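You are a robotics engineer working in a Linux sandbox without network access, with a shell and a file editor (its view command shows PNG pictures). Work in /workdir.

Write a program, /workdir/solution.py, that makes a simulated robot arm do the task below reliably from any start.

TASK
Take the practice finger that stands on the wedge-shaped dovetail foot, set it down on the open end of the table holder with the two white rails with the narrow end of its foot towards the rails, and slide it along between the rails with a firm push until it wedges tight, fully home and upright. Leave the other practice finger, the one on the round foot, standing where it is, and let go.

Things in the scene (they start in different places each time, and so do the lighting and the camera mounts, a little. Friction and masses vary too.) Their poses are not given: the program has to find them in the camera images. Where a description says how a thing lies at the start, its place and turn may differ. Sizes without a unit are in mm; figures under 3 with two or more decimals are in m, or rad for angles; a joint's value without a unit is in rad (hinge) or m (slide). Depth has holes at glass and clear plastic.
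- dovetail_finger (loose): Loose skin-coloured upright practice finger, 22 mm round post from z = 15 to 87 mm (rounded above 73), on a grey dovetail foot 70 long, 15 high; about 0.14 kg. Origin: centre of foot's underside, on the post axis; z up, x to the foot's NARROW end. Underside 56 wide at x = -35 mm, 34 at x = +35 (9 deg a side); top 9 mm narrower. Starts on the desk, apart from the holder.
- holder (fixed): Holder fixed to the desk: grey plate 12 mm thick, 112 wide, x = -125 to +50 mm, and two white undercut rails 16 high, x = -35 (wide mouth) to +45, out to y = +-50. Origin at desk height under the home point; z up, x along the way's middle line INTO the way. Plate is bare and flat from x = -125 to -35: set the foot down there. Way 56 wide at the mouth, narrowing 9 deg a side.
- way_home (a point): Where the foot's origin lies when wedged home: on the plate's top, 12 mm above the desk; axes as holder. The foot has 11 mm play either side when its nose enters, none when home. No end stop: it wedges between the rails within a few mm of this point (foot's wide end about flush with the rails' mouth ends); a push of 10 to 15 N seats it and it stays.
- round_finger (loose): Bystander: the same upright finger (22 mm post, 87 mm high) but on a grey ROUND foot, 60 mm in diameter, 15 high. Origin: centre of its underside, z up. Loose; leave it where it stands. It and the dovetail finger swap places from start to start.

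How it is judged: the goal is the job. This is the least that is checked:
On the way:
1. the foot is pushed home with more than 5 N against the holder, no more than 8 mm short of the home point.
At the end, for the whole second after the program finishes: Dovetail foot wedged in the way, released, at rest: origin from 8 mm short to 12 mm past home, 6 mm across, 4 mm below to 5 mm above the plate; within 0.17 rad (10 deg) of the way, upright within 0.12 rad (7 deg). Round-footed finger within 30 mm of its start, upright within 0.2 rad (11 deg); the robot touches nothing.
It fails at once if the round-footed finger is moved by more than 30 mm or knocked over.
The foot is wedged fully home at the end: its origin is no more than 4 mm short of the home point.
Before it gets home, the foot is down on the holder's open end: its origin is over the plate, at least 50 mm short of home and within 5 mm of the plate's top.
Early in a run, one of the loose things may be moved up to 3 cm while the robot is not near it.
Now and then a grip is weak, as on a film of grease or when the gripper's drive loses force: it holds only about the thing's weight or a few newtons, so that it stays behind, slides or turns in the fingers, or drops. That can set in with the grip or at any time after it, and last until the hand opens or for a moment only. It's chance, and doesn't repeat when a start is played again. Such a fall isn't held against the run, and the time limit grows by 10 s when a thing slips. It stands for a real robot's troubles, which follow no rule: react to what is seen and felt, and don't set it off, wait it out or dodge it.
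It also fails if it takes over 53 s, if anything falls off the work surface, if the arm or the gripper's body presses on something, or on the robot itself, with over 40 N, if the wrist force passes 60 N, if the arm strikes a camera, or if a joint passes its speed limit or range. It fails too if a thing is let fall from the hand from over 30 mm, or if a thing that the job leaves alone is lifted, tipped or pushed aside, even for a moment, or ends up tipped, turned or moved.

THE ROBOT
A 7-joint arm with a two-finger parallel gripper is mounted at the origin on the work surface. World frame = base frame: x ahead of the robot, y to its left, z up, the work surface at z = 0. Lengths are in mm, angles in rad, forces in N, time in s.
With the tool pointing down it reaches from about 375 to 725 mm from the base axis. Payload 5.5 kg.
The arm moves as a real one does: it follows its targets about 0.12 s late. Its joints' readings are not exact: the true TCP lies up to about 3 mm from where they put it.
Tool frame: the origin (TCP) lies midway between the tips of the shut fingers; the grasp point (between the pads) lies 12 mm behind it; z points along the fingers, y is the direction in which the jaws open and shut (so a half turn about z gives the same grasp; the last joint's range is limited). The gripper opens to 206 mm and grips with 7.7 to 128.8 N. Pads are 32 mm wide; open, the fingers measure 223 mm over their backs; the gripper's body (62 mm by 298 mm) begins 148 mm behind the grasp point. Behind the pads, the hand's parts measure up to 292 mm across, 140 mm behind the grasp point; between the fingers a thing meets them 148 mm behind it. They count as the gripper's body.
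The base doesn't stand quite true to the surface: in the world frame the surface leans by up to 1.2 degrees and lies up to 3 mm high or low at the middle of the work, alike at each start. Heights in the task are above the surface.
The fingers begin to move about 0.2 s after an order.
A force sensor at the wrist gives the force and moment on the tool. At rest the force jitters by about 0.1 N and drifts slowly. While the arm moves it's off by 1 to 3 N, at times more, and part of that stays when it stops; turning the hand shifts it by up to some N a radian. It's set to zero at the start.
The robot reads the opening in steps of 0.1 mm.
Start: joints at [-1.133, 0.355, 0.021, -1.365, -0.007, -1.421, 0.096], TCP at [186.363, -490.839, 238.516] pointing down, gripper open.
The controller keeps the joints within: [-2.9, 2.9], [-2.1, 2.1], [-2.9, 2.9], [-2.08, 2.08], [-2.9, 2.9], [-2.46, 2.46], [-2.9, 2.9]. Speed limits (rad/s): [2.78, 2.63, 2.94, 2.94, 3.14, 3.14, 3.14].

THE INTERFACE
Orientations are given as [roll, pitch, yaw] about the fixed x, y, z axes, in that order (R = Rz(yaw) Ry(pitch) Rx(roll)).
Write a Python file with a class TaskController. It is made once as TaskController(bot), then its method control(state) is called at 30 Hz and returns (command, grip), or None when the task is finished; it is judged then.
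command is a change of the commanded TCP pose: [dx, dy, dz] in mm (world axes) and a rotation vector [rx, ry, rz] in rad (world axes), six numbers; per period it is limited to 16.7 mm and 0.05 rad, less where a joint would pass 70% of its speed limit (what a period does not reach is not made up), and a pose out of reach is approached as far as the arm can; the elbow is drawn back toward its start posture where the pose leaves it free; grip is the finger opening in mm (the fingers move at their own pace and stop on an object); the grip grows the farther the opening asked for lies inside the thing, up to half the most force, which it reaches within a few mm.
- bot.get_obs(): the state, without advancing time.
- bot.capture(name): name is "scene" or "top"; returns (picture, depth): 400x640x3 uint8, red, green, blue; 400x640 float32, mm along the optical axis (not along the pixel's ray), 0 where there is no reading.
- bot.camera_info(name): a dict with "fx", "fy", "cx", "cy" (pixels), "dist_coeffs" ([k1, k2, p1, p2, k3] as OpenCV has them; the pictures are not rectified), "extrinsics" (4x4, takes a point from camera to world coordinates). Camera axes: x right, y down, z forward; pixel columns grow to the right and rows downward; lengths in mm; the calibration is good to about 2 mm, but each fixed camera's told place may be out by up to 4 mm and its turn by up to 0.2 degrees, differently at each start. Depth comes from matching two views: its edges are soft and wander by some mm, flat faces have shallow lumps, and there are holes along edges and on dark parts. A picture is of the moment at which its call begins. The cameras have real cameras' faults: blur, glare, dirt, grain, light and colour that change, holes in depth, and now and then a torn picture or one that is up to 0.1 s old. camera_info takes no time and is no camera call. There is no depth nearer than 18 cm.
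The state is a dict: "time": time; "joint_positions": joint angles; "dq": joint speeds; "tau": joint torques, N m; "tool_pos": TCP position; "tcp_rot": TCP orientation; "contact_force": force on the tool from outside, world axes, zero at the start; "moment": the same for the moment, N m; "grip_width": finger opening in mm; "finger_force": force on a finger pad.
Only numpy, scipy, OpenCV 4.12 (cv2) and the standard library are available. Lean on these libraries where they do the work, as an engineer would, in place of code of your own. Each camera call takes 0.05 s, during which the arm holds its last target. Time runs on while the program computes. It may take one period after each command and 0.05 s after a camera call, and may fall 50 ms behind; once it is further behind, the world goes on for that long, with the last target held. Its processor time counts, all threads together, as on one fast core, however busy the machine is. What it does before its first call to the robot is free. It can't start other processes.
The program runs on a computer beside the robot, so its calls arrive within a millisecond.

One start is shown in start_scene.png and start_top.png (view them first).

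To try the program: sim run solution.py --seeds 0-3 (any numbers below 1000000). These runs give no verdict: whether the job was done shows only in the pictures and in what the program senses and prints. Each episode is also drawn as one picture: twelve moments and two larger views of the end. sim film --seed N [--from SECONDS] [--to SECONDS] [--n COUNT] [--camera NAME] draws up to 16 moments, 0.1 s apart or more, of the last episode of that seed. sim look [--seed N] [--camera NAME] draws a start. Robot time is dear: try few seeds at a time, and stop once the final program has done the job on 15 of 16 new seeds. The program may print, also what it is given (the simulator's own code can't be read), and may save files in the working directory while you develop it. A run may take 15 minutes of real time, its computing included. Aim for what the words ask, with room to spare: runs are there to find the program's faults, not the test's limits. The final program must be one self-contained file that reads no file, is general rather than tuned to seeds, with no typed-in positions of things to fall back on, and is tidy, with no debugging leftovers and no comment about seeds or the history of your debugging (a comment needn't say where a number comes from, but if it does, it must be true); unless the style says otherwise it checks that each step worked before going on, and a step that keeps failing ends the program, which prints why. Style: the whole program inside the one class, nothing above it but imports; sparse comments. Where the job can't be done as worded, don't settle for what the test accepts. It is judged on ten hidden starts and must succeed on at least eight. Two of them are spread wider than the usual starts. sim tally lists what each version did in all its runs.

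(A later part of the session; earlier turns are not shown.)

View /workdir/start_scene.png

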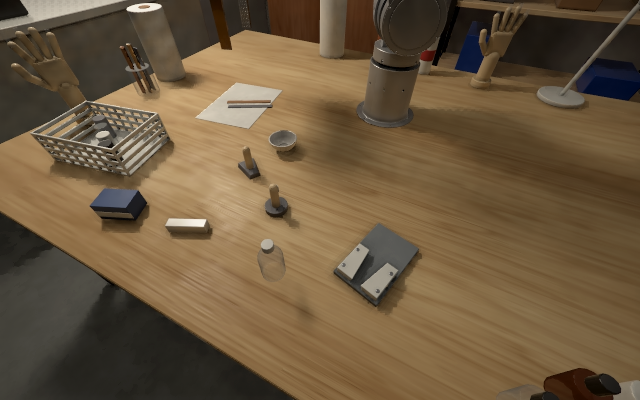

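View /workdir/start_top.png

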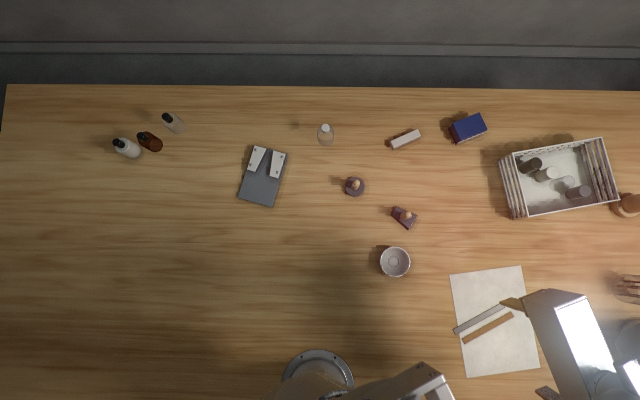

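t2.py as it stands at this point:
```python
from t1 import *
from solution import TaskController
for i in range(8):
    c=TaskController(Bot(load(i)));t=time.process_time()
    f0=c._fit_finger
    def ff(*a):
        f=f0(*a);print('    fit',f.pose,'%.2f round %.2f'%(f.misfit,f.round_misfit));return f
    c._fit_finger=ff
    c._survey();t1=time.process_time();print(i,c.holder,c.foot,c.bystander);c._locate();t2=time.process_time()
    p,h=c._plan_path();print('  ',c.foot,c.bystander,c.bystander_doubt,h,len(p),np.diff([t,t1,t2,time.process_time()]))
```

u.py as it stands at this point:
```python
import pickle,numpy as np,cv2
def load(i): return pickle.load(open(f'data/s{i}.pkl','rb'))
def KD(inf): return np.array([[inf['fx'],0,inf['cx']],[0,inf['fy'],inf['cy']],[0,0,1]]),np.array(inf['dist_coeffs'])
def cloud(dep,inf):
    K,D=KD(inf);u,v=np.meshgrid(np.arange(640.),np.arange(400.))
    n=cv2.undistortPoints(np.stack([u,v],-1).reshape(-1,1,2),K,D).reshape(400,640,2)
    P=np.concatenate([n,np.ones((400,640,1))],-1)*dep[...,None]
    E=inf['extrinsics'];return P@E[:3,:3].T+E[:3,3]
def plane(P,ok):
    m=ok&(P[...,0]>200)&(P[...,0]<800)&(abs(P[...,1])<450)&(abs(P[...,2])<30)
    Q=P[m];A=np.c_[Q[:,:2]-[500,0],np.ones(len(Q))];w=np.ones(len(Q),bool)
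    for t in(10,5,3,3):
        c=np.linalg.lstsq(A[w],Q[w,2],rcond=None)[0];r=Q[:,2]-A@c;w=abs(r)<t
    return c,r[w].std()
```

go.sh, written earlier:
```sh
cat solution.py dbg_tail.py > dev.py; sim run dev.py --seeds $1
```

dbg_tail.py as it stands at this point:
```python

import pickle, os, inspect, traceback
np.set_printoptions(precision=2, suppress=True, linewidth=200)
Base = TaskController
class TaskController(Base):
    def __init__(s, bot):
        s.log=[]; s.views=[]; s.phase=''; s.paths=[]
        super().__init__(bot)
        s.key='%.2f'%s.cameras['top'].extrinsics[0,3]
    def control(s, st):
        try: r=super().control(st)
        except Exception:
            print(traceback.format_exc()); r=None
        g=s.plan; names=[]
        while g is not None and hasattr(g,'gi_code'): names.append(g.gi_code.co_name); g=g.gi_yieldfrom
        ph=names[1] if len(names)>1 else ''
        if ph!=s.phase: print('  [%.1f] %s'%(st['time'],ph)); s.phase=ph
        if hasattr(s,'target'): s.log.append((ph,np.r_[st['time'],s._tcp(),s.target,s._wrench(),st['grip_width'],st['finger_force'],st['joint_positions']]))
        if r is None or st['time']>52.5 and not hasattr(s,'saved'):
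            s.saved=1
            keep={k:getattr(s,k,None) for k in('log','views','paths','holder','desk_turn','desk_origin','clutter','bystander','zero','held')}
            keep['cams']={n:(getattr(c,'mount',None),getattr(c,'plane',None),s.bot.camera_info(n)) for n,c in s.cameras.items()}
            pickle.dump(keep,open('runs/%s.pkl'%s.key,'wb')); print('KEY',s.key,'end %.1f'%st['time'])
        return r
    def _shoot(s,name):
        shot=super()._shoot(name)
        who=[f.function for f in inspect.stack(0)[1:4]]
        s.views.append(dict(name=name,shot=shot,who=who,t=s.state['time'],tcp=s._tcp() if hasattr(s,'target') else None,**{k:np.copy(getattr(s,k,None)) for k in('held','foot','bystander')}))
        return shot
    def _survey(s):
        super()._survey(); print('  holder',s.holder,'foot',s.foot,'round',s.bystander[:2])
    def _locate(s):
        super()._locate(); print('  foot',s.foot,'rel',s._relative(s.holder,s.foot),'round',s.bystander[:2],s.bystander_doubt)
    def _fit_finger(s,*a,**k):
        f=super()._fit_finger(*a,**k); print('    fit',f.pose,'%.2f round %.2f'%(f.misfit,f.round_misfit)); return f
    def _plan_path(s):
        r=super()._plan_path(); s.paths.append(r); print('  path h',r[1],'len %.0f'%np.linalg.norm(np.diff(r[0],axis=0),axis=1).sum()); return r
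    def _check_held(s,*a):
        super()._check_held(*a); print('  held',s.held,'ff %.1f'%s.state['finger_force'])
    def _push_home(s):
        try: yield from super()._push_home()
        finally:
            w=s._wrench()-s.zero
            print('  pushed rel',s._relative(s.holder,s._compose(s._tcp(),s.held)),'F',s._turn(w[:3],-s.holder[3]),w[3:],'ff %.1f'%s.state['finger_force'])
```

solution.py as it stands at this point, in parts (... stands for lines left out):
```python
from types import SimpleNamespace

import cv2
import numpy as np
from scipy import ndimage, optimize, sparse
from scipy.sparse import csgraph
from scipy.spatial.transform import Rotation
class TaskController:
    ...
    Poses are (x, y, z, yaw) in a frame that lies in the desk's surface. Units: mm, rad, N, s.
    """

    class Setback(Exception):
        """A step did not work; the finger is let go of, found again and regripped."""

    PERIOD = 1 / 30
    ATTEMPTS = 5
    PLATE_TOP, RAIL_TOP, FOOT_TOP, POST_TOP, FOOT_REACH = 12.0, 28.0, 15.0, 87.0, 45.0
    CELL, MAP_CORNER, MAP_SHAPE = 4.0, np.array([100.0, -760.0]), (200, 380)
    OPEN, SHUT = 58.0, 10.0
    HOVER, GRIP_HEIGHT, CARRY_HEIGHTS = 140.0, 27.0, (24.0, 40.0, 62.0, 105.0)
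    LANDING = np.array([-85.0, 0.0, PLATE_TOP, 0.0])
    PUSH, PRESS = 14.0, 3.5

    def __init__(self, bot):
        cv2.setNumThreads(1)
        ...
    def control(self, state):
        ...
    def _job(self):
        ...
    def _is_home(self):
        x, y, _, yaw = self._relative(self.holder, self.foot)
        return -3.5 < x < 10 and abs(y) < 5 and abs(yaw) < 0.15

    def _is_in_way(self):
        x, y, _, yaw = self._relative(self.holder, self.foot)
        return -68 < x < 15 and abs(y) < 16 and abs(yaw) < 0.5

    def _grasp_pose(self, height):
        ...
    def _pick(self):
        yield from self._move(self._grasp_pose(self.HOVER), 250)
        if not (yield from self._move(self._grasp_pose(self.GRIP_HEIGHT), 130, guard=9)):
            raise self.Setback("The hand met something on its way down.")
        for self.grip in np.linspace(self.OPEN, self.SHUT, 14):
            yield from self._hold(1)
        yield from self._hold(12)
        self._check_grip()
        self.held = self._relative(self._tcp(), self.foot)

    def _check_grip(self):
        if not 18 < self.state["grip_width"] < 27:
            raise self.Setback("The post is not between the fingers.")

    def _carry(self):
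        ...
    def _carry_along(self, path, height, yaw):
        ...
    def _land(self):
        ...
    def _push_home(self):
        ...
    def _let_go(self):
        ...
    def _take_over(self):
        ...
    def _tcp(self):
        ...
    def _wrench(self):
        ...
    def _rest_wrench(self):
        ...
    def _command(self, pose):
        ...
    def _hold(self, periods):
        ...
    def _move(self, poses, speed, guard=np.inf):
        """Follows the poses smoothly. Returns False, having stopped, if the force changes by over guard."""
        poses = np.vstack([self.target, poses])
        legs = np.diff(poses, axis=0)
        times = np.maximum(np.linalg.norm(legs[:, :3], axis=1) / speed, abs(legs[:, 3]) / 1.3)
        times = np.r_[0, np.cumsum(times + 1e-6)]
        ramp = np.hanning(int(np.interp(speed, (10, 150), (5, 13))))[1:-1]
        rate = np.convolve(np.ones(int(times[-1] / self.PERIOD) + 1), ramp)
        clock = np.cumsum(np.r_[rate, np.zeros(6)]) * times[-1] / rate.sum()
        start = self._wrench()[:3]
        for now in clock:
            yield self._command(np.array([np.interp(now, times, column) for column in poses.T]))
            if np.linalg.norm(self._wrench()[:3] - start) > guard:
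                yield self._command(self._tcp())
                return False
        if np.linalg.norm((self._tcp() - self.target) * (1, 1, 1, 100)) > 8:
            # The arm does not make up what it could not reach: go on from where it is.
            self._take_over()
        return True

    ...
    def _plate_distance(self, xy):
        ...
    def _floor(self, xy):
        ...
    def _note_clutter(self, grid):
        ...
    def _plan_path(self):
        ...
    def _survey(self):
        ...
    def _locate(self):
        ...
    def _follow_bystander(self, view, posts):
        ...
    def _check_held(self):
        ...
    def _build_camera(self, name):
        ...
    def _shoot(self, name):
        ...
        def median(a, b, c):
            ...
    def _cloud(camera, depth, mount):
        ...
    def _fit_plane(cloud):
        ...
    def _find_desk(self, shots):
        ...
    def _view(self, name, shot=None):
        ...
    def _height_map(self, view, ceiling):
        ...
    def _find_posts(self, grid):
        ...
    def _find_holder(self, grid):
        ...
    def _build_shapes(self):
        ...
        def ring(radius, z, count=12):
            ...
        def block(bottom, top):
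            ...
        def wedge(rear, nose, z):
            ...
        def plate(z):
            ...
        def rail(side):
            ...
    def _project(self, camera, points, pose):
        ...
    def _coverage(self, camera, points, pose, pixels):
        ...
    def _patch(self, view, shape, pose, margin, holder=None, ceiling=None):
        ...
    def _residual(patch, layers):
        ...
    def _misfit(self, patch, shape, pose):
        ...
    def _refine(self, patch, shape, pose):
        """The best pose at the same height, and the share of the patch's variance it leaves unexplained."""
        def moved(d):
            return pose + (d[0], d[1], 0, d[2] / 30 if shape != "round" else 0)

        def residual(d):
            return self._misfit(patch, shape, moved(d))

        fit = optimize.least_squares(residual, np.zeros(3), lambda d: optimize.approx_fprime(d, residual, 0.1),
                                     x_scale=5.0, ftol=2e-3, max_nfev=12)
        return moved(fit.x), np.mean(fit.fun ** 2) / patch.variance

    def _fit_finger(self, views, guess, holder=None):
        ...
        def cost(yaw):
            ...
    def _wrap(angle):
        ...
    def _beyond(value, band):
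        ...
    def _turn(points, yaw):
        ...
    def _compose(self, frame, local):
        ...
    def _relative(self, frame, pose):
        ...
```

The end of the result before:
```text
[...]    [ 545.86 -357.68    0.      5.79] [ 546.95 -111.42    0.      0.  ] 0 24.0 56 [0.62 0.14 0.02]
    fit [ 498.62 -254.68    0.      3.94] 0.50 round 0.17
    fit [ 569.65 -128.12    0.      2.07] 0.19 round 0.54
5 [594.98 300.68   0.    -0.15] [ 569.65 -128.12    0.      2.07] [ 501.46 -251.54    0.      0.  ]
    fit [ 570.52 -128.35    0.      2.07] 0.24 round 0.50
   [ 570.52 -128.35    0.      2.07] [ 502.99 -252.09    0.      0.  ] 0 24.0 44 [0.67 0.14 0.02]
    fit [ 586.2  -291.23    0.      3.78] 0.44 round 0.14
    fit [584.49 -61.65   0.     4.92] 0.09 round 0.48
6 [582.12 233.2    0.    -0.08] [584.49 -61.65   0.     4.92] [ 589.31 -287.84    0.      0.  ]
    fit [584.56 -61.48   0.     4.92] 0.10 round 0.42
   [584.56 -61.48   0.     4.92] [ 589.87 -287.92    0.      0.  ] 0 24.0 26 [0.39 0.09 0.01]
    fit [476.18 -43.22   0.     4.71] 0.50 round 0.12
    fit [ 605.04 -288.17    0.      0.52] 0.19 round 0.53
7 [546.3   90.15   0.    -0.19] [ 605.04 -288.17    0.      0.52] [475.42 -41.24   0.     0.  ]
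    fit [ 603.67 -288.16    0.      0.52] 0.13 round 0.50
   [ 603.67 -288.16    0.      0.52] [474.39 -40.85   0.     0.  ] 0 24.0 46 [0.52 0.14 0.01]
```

```bash
cd /workdir; python3 - <<'E'
s=open('solution.py').read()
s=s.replace('''        def moved(d):
            return pose + (d[0], d[1], 0, d[2] / 30 if shape != "round" else 0)

        def residual(d):
            return self._misfit(patch, shape, moved(d))

        fit = optimize.least_squares(residual, np.zeros(3), lambda d: optimize.approx_fprime(d, residual, 0.1),
                                     x_scale=5.0, ftol=2e-3, max_nfev=12)
        return moved(fit.x), np.mean(fit.fun ** 2) / patch.variance
''','''        axes = np.array([(1, 0, 0, 0), (0, 1, 0, 0), (0, 0, 0, 1 / 30)])[:2 if shape == "round" else 3]

        def residual(d):
            return self._misfit(patch, shape, pose + d @ axes)

        fit = optimize.least_squares(residual, np.zeros(len(axes)), lambda d: optimize.approx_fprime(d, residual, 0.1),
                                     x_scale=5.0, ftol=2e-3, max_nfev=12)
        return pose + fit.x @ axes, np.mean(fit.fun ** 2) / patch.variance
''')
open('solution.py','w').write(s)
E
OMP_NUM_THREADS=1 OPENBLAS_NUM_THREADS=1 python3 t2.py | grep -v fit; sh go.sh 0-1
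```

```text
0 [583.02  45.45   0.    -0.34] [ 589.74 -217.16    0.      1.61] [584.2  -78.36   0.     0.  ]
   [ 590.12 -217.41    0.      1.61] [584.31 -78.46   0.     0.  ] 0 24.0 33 [0.57 0.15 0.02]
1 [506.83 247.49   0.     0.32] [ 462.68 -211.79    0.      0.06] [518.33 -94.51   0.     0.  ]
   [ 461.36 -211.97    0.      0.06] [517.93 -94.72   0.     0.  ] 0 24.0 52 [0.59 0.12 0.02]
2 [680.74 180.75   0.    -0.28] [ 422.15 -368.65    0.      3.47] [555.17 -58.74   0.     0.  ]
   [ 422.8  -366.78    0.      3.48] [555.85 -57.91   0.     0.  ] 0 24.0 48 [0.63 0.14 0.02]
3 [477.79 167.03   0.     0.07] [ 456.78 -271.83    0.      4.93] [ 517.85 -100.05    0.      0.  ]
   [ 455.93 -271.36    0.      4.92] [517.48 -99.53   0.     0.  ] 0 24.0 57 [0.7  0.14 0.03]
4 [656.97 266.12   0.    -0.29] [ 544.71 -354.52    0.      5.79] [ 546.3  -109.56    0.      0.  ]
   [ 545.87 -357.67    0.      5.79] [ 547.12 -111.32    0.      0.  ] 0 24.0 56 [0.69 0.1  0.02]
5 [594.98 300.68   0.    -0.15] [ 569.65 -128.12    0.      2.07] [ 501.48 -251.5     0.      0.  ]
   [ 570.52 -128.31    0.      2.07] [ 502.98 -252.11    0.      0.  ] 0 24.0 44 [0.42 0.08 0.02]
6 [582.12 233.2    0.    -0.08] [584.49 -61.66   0.     4.92] [ 589.32 -287.84    0.      0.  ]
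   [584.55 -61.48   0.     4.91] [ 589.82 -287.99    0.      0.  ] 0 24.0 26 [0.53 0.13 0.02]
7 [546.3   90.15   0.    -0.19] [ 605.05 -288.17    0.      0.52] [475.45 -41.23   0.     0.  ]
   [ 603.67 -288.16    0.      0.52] [474.53 -40.79   0.     0.  ] 0 24.0 46 [0.62 0.2  0.03]
seed 0: ran (7.87 s, 0.58 s of it while the program computed)
  peaks (forces smoothed over 0.04 s; joint_speed as a share of its limit): {'wrist_N': 2.48, 'joint_speed': 0.28}
  printed:
        fit [ 589.73 -217.15    0.      1.61] 0.14 round 0.55
        fit [585.58 -79.64   0.     5.01] 0.54 round 0.18
      holder [583.04  45.48   0.    -0.34] foot [ 589.73 -217.15    0.      1.61] round [584.3  -78.33]
      [0.1] _move
        fit [ 590.05 -217.38    0.      1.61] 0.15 round 0.56
      foot [ 590.05 -217.38    0.      1.61] rel [  93.72 -245.69    0.      1.95] round [584.39 -78.58] 0
      [3.6] _pick
    6.6 s: The post is not between the fingers.
    Traceback (most recent call last):
      File "/workdir/dev.py", line 593, in control
        try: r=super().control(st)
               ~~~~~~~~~~~~~~~^^^^
      File "/workdir/dev.py", line 39, in control
        return next(self.plan, None)
      File "/workdir/dev.py", line 72, in _job
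        yield from self._let_go()
      File "/workdir/dev.py", line 164, in _let_go
        foot = self._compose(self._tcp(), self.held)
                                          ^^^^^^^^^
    AttributeError: 'TaskController' object has no attribute 'held'. Did you mean: '_hold'?
    
      [6.6] 
    KEY 391.43 end 6.6
seed 1: stopped at 34.43 s: the force at the wrist passed 60 N (34.43 s, 0.33 s of it while the program computed)
  peaks (forces smoothed over 0.04 s; joint_speed as a share of its limit): {'wrist_N': 61.65, 'joint_speed': 0.39}
  printed:
        fit [ 462.65 -211.81    0.      0.06] 0.14 round 0.49
        fit [520.22 -96.41   0.     5.23] 0.49 round 0.13
      holder [506.82 247.51   0.     0.32] foot [ 462.65 -211.81    0.      0.06] round [518.33 -94.51]
      [0.0] _move
        fit [ 461.2  -211.9     0.      0.05] 0.16 round 0.44
      foot [ 461.2  -211.9     0.      0.05] rel [-187.23 -422.      0.     -0.27] round [517.71 -94.88] 0
      [2.0] _pick
      path h 24.0 len 463
      [5.0] _carry
      held [ -0.82   0.73 -27.44   0.  ] ff 64.4
      held [ -0.82   0.73 -27.44   0.  ] ff 64.4
      held [ -0.82   0.73 -27.44   0.  ] ff 64.4
      [9.9] _land
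      [11.6] _push_home
      pushed rel [-2.37 -5.26 10.91 -0.03] F [-13.63  -0.71   3.76] [-1.54  2.93  0.03] ff 64.4
      [17.1] _let_go
        fit [504.69 247.52  12.     3.15] 0.43 round 0.56
      foot [504.69 247.52  12.     3.15] rel [-2.02  0.68 12.    2.83] round [517.75 -94.77] 0
      [19.1] _pick
      path h 40.0 len 84
      [24.1] _carry
    24.2 s: The foot caught on something as it was lifted.
      [24.2] _let_go
        fit [504.33 247.63  12.     3.15] 0.39 round 0.46
      foot [504.33 247.63  12.     3.15] rel [-2.32  0.9  12.    2.83] round [517.71 -94.89] 0
      [26.1] _pick
      path h 40.0 len 84
      [29.1] _carry
    29.3 s: The foot caught on something as it was lifted.
      [29.3] _let_go
        fit [504.44 247.65  12.     3.15] 0.40 round 0.47
      foot [504.44 247.65  12.     3.15] rel [-2.21  0.88 12.    2.83] round [517.78 -94.81] 0
      [31.2] _pick
      path h 40.0 len 84
      [34.2] _carry
seed 0 drawn, picture: /workdir/pics/film_11_0.png
seed 1 drawn, picture: /workdir/pics/film_11_1.png
2 run
```

```bash
cd /workdir; cat > l.py <<'E'
import pickle,sys,numpy as np
np.set_printoptions(precision=2,suppress=True,linewidth=220)
d=pickle.load(open(f'runs/{sys.argv[1]}.pkl','rb'));a,b,k=map(float,sys.argv[2:5])
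h=d['holder'];c,s=np.cos(h[3]),np.sin(h[3]);R=np.array([[c,-s,0],[s,c,0],[0,0,1]])
for ph,r in d['log'][::int(k)]:
    if a<=r[0]<=b: print('%-10s %5.2f'%(ph,r[0]),np.r_[(r[1:4]-h[:3])@R,np.degrees(r[4]-h[3])],np.r_[(r[5:8]-r[1:4])@R,np.degrees(r[8]-r[4])],r[9:12]@R,r[12:15]@R,r[15:17])
E
python3 l.py 391.43 5.3 7 2; ls runs
```

View /workdir/pics/film_11_1.png

```text
_pick       5.30 [  93.96 -246.02   49.04  111.5 ] [ -0.24   0.33 -16.49   0.01] [ 0.32 -7.67 -0.76] [-0.28 -0.06  0.08] [58.06  0.  ]
_pick       5.37 [  93.73 -246.02   40.71  111.5 ] [ -0.02   0.33 -12.34   0.  ] [-0.31 -7.83 -0.11] [-0.3  -0.05  0.08] [58.06  0.  ]
_pick       5.43 [  93.15 -246.05   33.28  111.5 ] [ 0.57  0.36 -6.2  -0.  ] [-0.09 -8.16 -1.38] [-0.31 -0.08  0.09] [58.06  0.  ]
_pick       5.50 [  92.31 -246.07   28.11  111.51] [ 1.41  0.38 -1.11 -0.01] [-0.69 -8.24 -1.92] [-0.29 -0.04  0.09] [58.06  0.  ]
_pick       5.57 [  91.97 -246.05   25.97  111.51] [ 1.75  0.36  1.03 -0.01] [-0.   -8.2  -0.68] [-0.31 -0.1   0.08] [58.06  0.  ]
_pick       5.63 [  91.58 -245.99   25.64  111.53] [ 2.14  0.3   1.36 -0.02] [-0.44 -7.86  0.07] [-0.29 -0.07  0.09] [58.06  0.  ]
_pick       5.70 [  91.12 -245.96   25.72  111.54] [ 2.59  0.27  1.28 -0.04] [-0.65 -7.92 -0.52] [-0.3  -0.03  0.08] [58.06  0.  ]
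_pick       5.77 [  91.49 -245.97   26.26  111.53] [ 2.22  0.28  0.74 -0.03] [-0.35 -7.88 -0.36] [-0.3  -0.03  0.07] [58.06  0.  ]
_pick       5.83 [  92.53 -246.04   27.16  111.52] [ 1.19  0.35 -0.16 -0.02] [-0.24 -7.77 -0.48] [-0.29 -0.05  0.07] [58.06  0.  ]
_pick       5.90 [  93.57 -246.1    27.92  111.51] [ 0.14  0.41 -0.92 -0.  ] [ 0.11 -8.12  0.32] [-0.3  -0.06  0.08] [58.06  0.  ]
_pick       5.97 [  94.09 -246.11   28.14  111.5 ] [-0.37  0.42 -1.14  0.01] [ 0.16 -8.08  0.16] [-0.29 -0.08  0.08] [56.3  0. ]
_pick       6.03 [  94.12 -246.08   27.95  111.5 ] [-0.41  0.39 -0.95  0.01] [-0.04 -7.79 -0.19] [-0.29 -0.06  0.09] [50.42  0.  ]
_pick       6.10 [  93.95 -246.03   27.63  111.5 ] [-0.23  0.35 -0.63  0.01] [-0.28 -7.47 -0.31] [-0.28 -0.05  0.08] [43.37  0.  ]
_pick       6.17 [  93.81 -246.     27.39  111.5 ] [-0.09  0.32 -0.39  0.  ] [-0.45 -7.74 -0.31] [-0.29 -0.04  0.08] [36.02  0.  ]
_pick       6.23 [  93.81 -245.99   27.29  111.5 ] [-0.1   0.3  -0.29  0.  ] [-0.23 -7.79 -0.32] [-0.3  -0.05  0.07] [28.66  0.  ]
_pick       6.30 [  93.91 -245.99   27.31  111.5 ] [-0.19  0.3  -0.31  0.  ] [-0.25 -7.8  -0.43] [-0.29 -0.05  0.08] [21.32  0.  ]
_pick       6.37 [  94.05 -245.98   27.37  111.5 ] [-0.33  0.29 -0.37  0.01] [ 0.09 -7.81 -0.92] [-0.33 -0.08  0.07] [16.32 54.55]
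_pick       6.43 [  94.1  -246.01   27.38  111.5 ] [-0.38  0.32 -0.38  0.01] [-0.49 -7.77 -0.45] [-0.33  0.04  0.07] [16.32 54.58]
_pick       6.50 [  94.12 -246.02   27.39  111.49] [-0.4   0.33 -0.39  0.01] [-0.5  -7.62 -0.35] [-0.35  0.06  0.07] [16.32 54.56]
            6.57 [  94.15 -246.     27.39  111.49] [-0.43  0.31 -0.39  0.01] [-0.5  -7.96 -0.64] [-0.36  0.06  0.06] [16.32 54.56]
391.43.pkl
```

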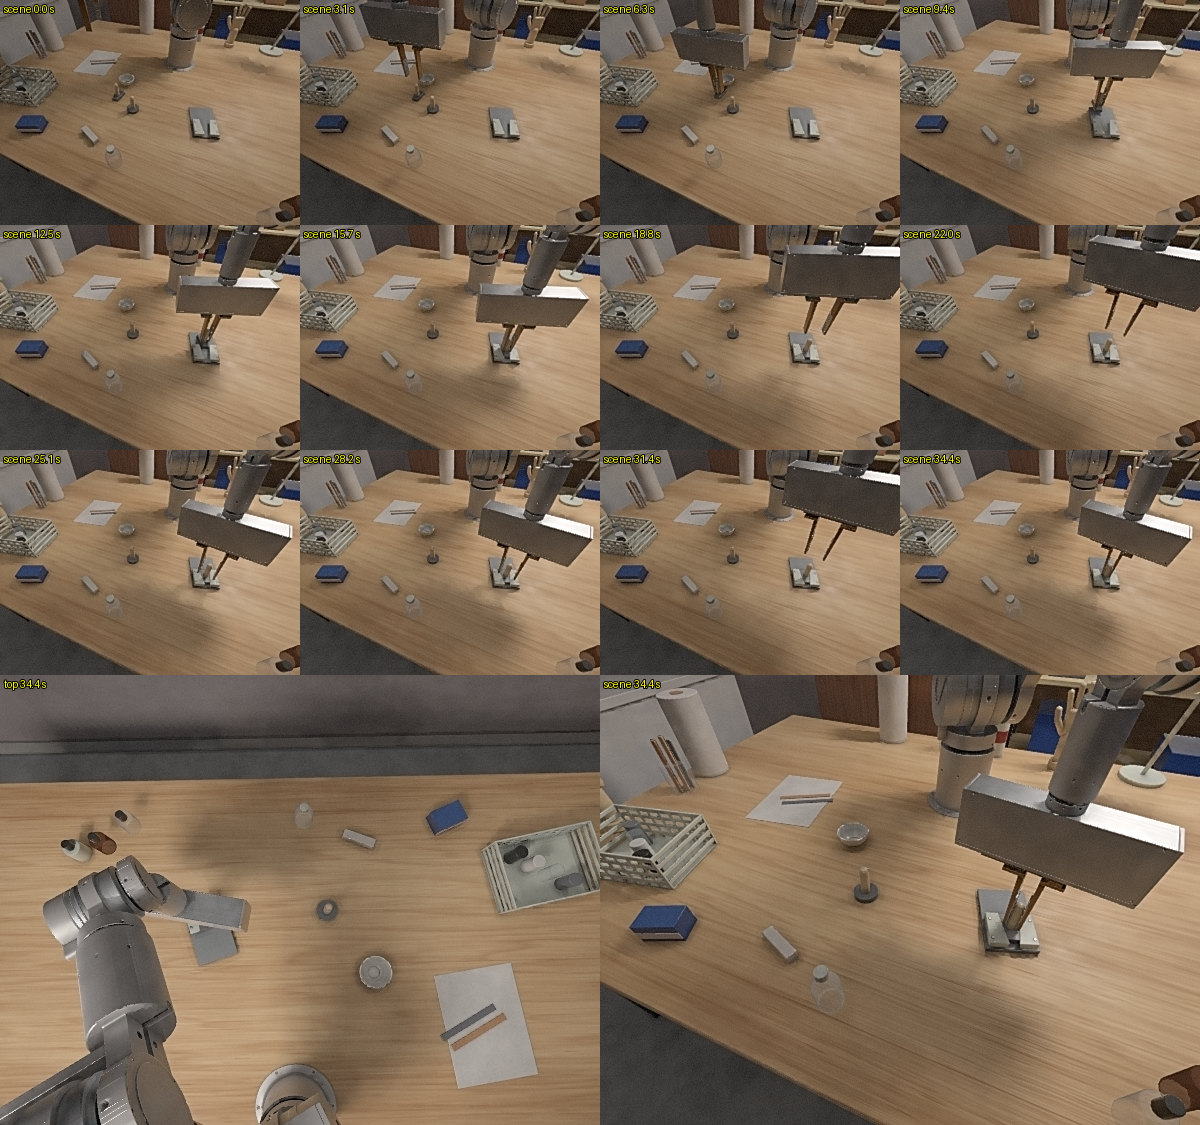

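```bash
cd /workdir; sim film --seed 0 --from 5.8 --to 7.0 --n 4 --camera scene; sim film --seed 0 --from 6.5 --to 7.0 --n 1 --camera side
```

View /workdir/pics/film_11_0.png

```text
picture: /workdir/pics/part_0_0.png
refused: cameras: scene, top
```

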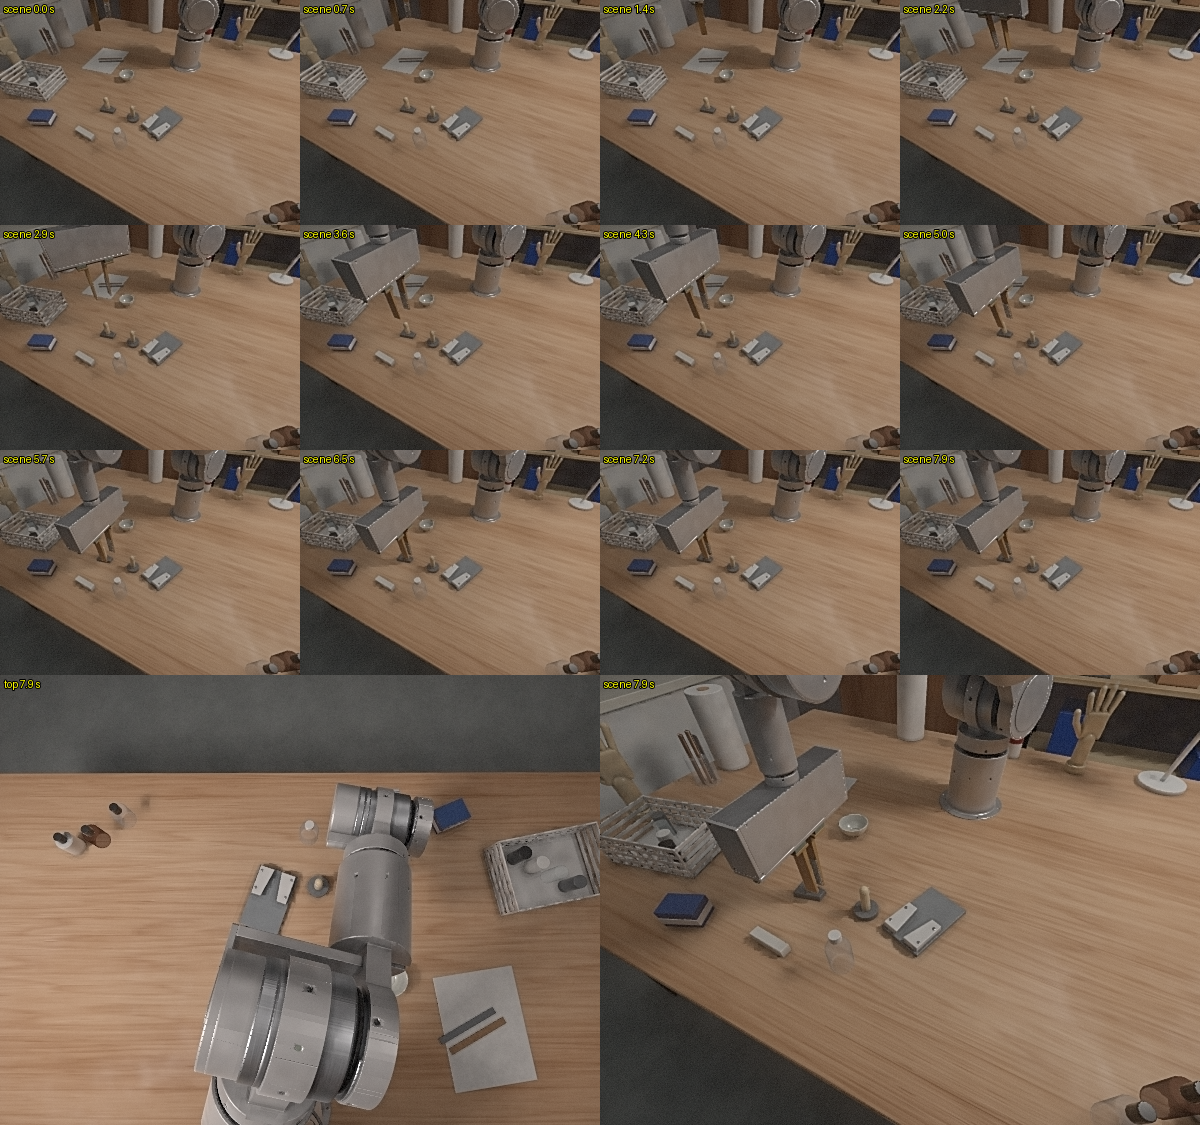

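```bash
cd /workdir; sim film --seed 0 --from 4.9 --to 4.9 --n 1 --camera scene;  python3 - <<'E'
from u import *
log,sh=pickle.load(open('data/probe.pkl','rb'))
L=[]
for i,(u,v) in ((0,(265,80)),(2,(485,195)),(4,(475,200)),(7,(200,110))):
    im=np.mean([f[0] for f in sh[i]['scene']],0)[...,::-1].astype(np.uint8)
    L.append(cv2.resize(im[v-50:v+50,u-40:u+40] if i!=7 else im[0:200,120:280],(480,600),interpolation=cv2.INTER_CUBIC))
cv2.imwrite('t.png',np.hstack(L))
E
```

View /workdir/t.png

```text
picture: /workdir/pics/part_1_0.png
```

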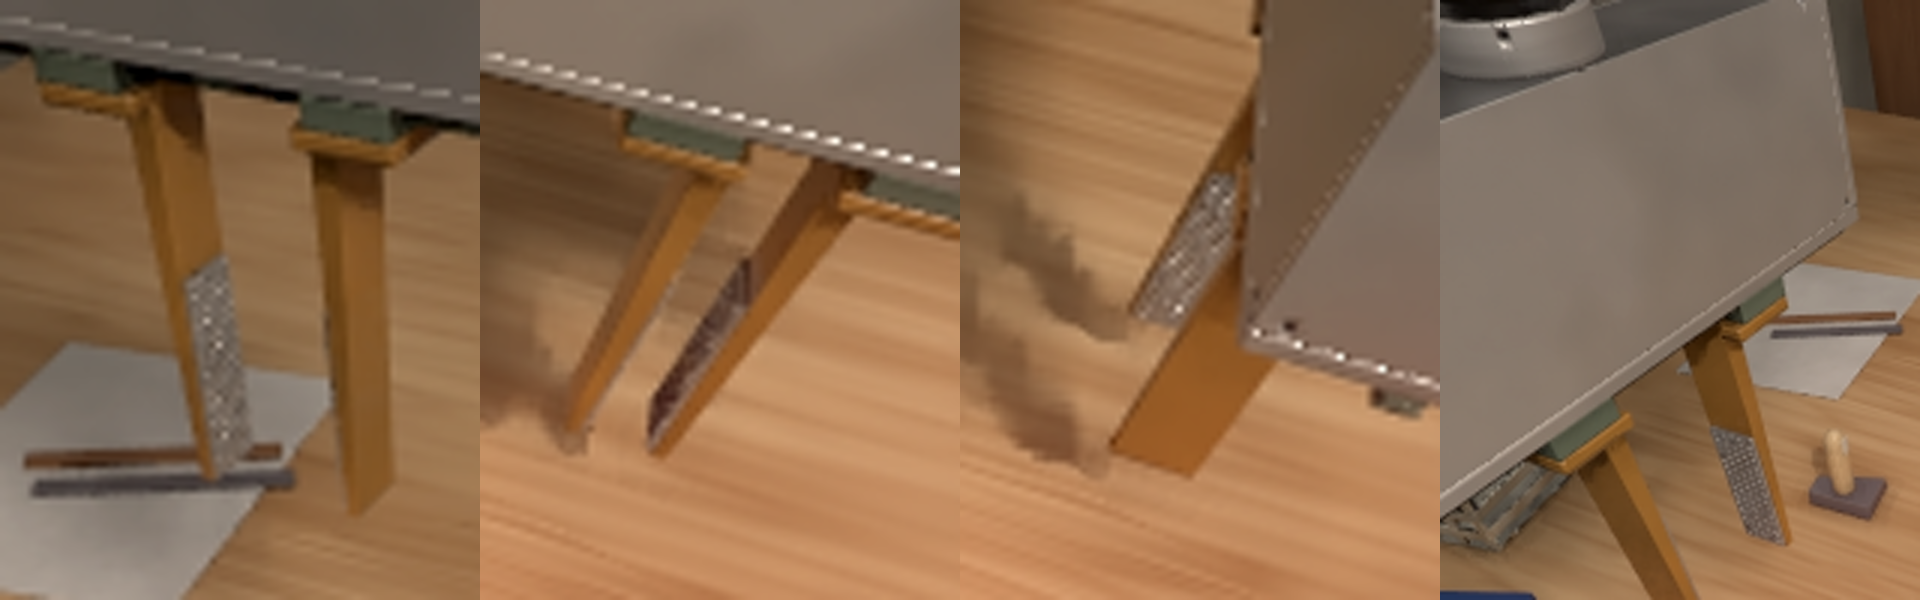

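```bash
cd /workdir; python3 - <<'E'
s=open('solution.py').read()
def rep(a,b):
    global s
    assert s.count(a)==1,a
    s=s.replace(a,b)
rep("OPEN, SHUT = 58.0, 10.0","OPEN, SHUT = 58.0, 2.0")
rep('if not 18 < self.state["grip_width"] < 27','if not 10 < self.state["grip_width"] < 27')
rep('''        yield from self._hold(12)
        self._check_grip()
        self.held = self._relative(self._tcp(), self.foot)
''','''        yield from self._hold(9)
        self.held = self._relative(self._tcp(), self.foot)
        self._check_grip()
''')
rep('''        x, y, _, yaw = self._relative(self.holder, self.foot)
        return -68 < x < 15 and abs(y) < 16 and abs(yaw) < 0.5
''','''        x, y = self._relative(self.holder, self.foot)[:2]
        return -68 < x < 20 and abs(y) < 20
''')
rep("return -3.5 < x < 10 and abs(y) < 5 and abs(yaw) < 0.15","return -5 < x < 10 and abs(y) < 5")
rep('''        start = self._wrench()[:3]
''','''        # The sensor drifts as the hand turns, so only a quick change counts.
        recent = deque([self._wrench()[:3]], maxlen=14)
''')
rep('''            if np.linalg.norm(self._wrench()[:3] - start) > guard:
''','''            recent.append(self._wrench()[:3])
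            if np.linalg.norm(recent[-1] - recent[0]) > guard:
''')
rep("from types","from collections import deque\nfrom types")
rep("(10, 150), (5, 13)","(10, 150), (5, 17)")
rep('''        yield from self._move(self._grasp_pose(self.HOVER), 250)
''','''        above = self._grasp_pose(self.HOVER)
        if np.linalg.norm((above - self.target) * (1, 1, 1, 40)) > 5:
            yield from self._move(above, 250)
''')
rep("ATTEMPTS = 5","ATTEMPTS = 2")
open('solution.py','w').write(s)
E
sed -i "s/print('  held',s.held,/print('  held',s.held,s.state['grip_width'],/" dbg_tail.py; sh go.sh 0-3
```

```text
seed 0: ran (28.75 s, 0.25 s of it while the program computed)
  peaks (forces smoothed over 0.04 s; joint_speed as a share of its limit): {'wrist_N': 36.47, 'joint_speed': 0.45}
  printed:
        fit [585.23 -79.5    0.     4.99] 0.55 round 0.19
        fit [ 589.78 -217.1     0.      1.61] 0.14 round 0.55
      holder [583.12  45.4    0.    -0.34] foot [ 589.78 -217.1     0.      1.61] round [584.32 -78.29]
      [0.0] _move
        fit [ 590.14 -218.22    0.      1.6 ] 0.23 round 0.59
      foot [ 590.14 -218.22    0.      1.6 ] rel [  94.13 -246.35    0.      1.94] round [584.4  -78.39] 0
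      [3.4] _pick
      path h 24.0 len 370
      [5.8] _carry
    6.6 s: The post is not between the fingers.
      [6.6] _let_go
        fit [ 592.54 -250.31    0.      1.61] 0.15 round 0.54
      foot [ 592.54 -250.31    0.      1.61] rel [ 107.04 -275.82    0.      1.95] round [584.49 -78.46] 0
      [9.6] _pick
      path h 24.0 len 392
      [12.8] _carry
      held [  0.12  -0.45 -27.12   0.  ] 21.020999999999997 ff 64.4
      held [  0.12  -0.45 -27.12   0.  ] 21.020999999999997 ff 64.4
      held [  0.12  -0.45 -27.12   0.  ] 21.020999999999997 ff 64.4
      [17.7] _land
      [19.5] _push_home
      pushed rel [ 2.98 -3.7  11.2  -0.02] F [-13.7   -0.07   9.81] [ 1.13  3.63 -0.03] ff 64.4
      [25.1] _let_go
        fit [578.16  44.17  12.     5.93] 0.41 round 0.54
      foot [578.16  44.17  12.     5.93] rel [-4.27 -2.81 12.   -0.02] round [584.13 -78.55] 0
    Done: the foot is wedged home.
      [27.3] 
    KEY 391.43 end 27.3
seed 1: ran (27.1 s, 0.3 s of it while the program computed)
  peaks (forces smoothed over 0.04 s; joint_speed as a share of its limit): {'wrist_N': 52.15, 'joint_speed': 0.22}
  printed:
        fit [ 462.65 -211.81    0.      0.06] 0.14 round 0.49
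        fit [520.22 -96.41   0.     5.23] 0.49 round 0.13
      holder [506.82 247.51   0.     0.32] foot [ 462.65 -211.81    0.      0.06] round [518.33 -94.51]
      [0.0] _move
        fit [ 461.25 -212.      0.      0.05] 0.16 round 0.44
      foot [ 461.25 -212.      0.      0.05] rel [-187.23 -422.1     0.     -0.27] round [517.69 -94.91] 0
      [2.2] _pick
      path h 24.0 len 463
      [4.6] _carry
      held [ -0.77   0.66 -27.39   0.  ] 21.020999999999997 ff 64.4
      held [ -0.77   0.66 -27.39   0.  ] 21.020999999999997 ff 64.4
      held [ -0.77   0.66 -27.39   0.  ] 21.020999999999997 ff 64.4
      [9.8] _land
      [11.6] _push_home
      pushed rel [-2.32 -5.31 10.89 -0.03] F [-13.63  -0.71   4.11] [-1.61  2.98  0.03] ff 64.4
      [16.9] _let_go
        fit [496.06 248.01  12.     6.45] 0.42 round 0.55
      foot [496.06 248.01  12.     6.45] rel [-10.06   3.85  12.    -0.15] round [517.74 -94.79] 0
      [19.1] _pick
      [22.3] _land
      [22.4] _push_home
      pushed rel [-9.98  3.85 12.01 -0.15] F [-14.84  -0.5    8.21] [-1.39  3.86  0.03] ff 64.4
      [23.3] _let_go
        fit [504.83 247.54  12.     3.15] 0.41 round 0.50
      foot [504.83 247.54  12.     3.15] rel [-1.88  0.65 12.    2.83] round [517.83 -94.78] 0
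    Done: the foot is wedged home.
      [25.6] 
    KEY 376.72 end 25.6
seed 2: ran (23.52 s, 0.62 s of it while the program computed)
  peaks (forces smoothed over 0.04 s; joint_speed as a share of its limit): {'wrist_N': 17.6, 'joint_speed': 0.52}
  printed:
        fit [ 422.16 -368.64    0.      3.47] 0.17 round 0.43
        fit [553.86 -62.31   0.     4.24] 0.58 round 0.26
      holder [680.74 180.74   0.    -0.28] foot [ 422.16 -368.64    0.      3.47] round [555.18 -58.73]
      [0.1] _move
        fit [ 437.66 -356.81    0.      3.49] 0.12 round 0.38
      foot [ 437.66 -356.81    0.      3.49] rel [ -84.47 -583.88    0.     -2.51] round [555.84 -57.94] 0
      [2.6] _pick
      path h 24.0 len 646
      [5.8] _carry
      held [ -0.1   -0.17 -27.25  -0.  ] 21.020999999999997 ff 64.4
      held [ -0.1   -0.17 -27.25  -0.  ] 21.020999999999997 ff 64.4
      held [ -0.1   -0.17 -27.25  -0.  ] 21.020999999999997 ff 64.4
      [12.1] _land
      [13.9] _push_home
      pushed rel [-8.47 -5.1  10.59  0.02] F [-15.76   4.     6.34] [ 2.21  4.06 -0.01] ff 64.4
      [18.2] _let_go
        fit [671.32 181.31  12.     6.02] 0.72 round 0.96
        fit [671.35 181.32  12.     6.02] 0.69 round 0.95
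    20.3 s: The dovetail finger is not seen standing.
        fit [671.35 181.32  12.     6.02] 0.73 round 0.96
        fit [671.37 181.33  12.     6.02] 0.69 round 0.96
    21.2 s: The dovetail finger is not seen standing.
    Stopped: the foot is not home after 2 attempts.
      [22.2] 
    KEY 386.44 end 22.2
seed 3: ran (22.12 s, 0.32 s of it while the program computed)
  peaks (forces smoothed over 0.04 s; joint_speed as a share of its limit): {'wrist_N': 42.04, 'joint_speed': 0.33}
  printed:
        fit [ 456.76 -271.87    0.      4.93] 0.21 round 0.54
        fit [ 519.1  -102.76    0.      5.05] 0.55 round 0.22
      holder [477.79 167.01   0.     0.07] foot [ 456.76 -271.87    0.      4.93] round [ 517.82 -100.08]
      [0.0] _move
        fit [ 456.13 -271.56    0.      4.92] 0.12 round 0.38
      foot [ 456.13 -271.56    0.      4.92] rel [ -51.58 -436.06    0.     -1.43] round [517.3  -99.62] 0
      [2.0] _pick
      path h 24.0 len 690
      [4.4] _carry
      held [ -0.6   -0.23 -27.52   0.  ] 20.874 ff 64.4
      held [ -0.6   -0.23 -27.52   0.  ] 20.874 ff 64.4
      held [ -0.6   -0.23 -27.52   0.  ] 20.874 ff 64.4
      [10.9] _land
      [12.5] _push_home
      pushed rel [-14.52  -2.75  13.02   0.05] F [-13.29  -4.51   4.84] [-1.66  3.37 -0.06] ff 64.7
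    16.8 s: The foot jammed 15 mm short of home.
      [16.8] _let_go
        fit [463.15 165.35  12.     0.14] 0.56 round 0.77
        fit [463.55 165.4   12.     0.15] 0.57 round 0.75
    19.0 s: The dovetail finger is not seen standing.
        fit [463.24 165.31  12.     0.14] 0.56 round 0.78
        fit [463.61 165.36  12.     0.15] 0.57 round 0.75
    19.9 s: The dovetail finger is not seen standing.
    Stopped: the foot is not home after 2 attempts.
      [20.8] 
    KEY 399.72 end 20.8
seed 0 drawn, picture: /workdir/pics/film_15_0.png
seed 1 drawn, picture: /workdir/pics/film_15_1.png
seed 2 drawn, picture: /workdir/pics/film_15_2.png
seed 3 drawn, picture: /workdir/pics/film_15_3.png
4 run
```

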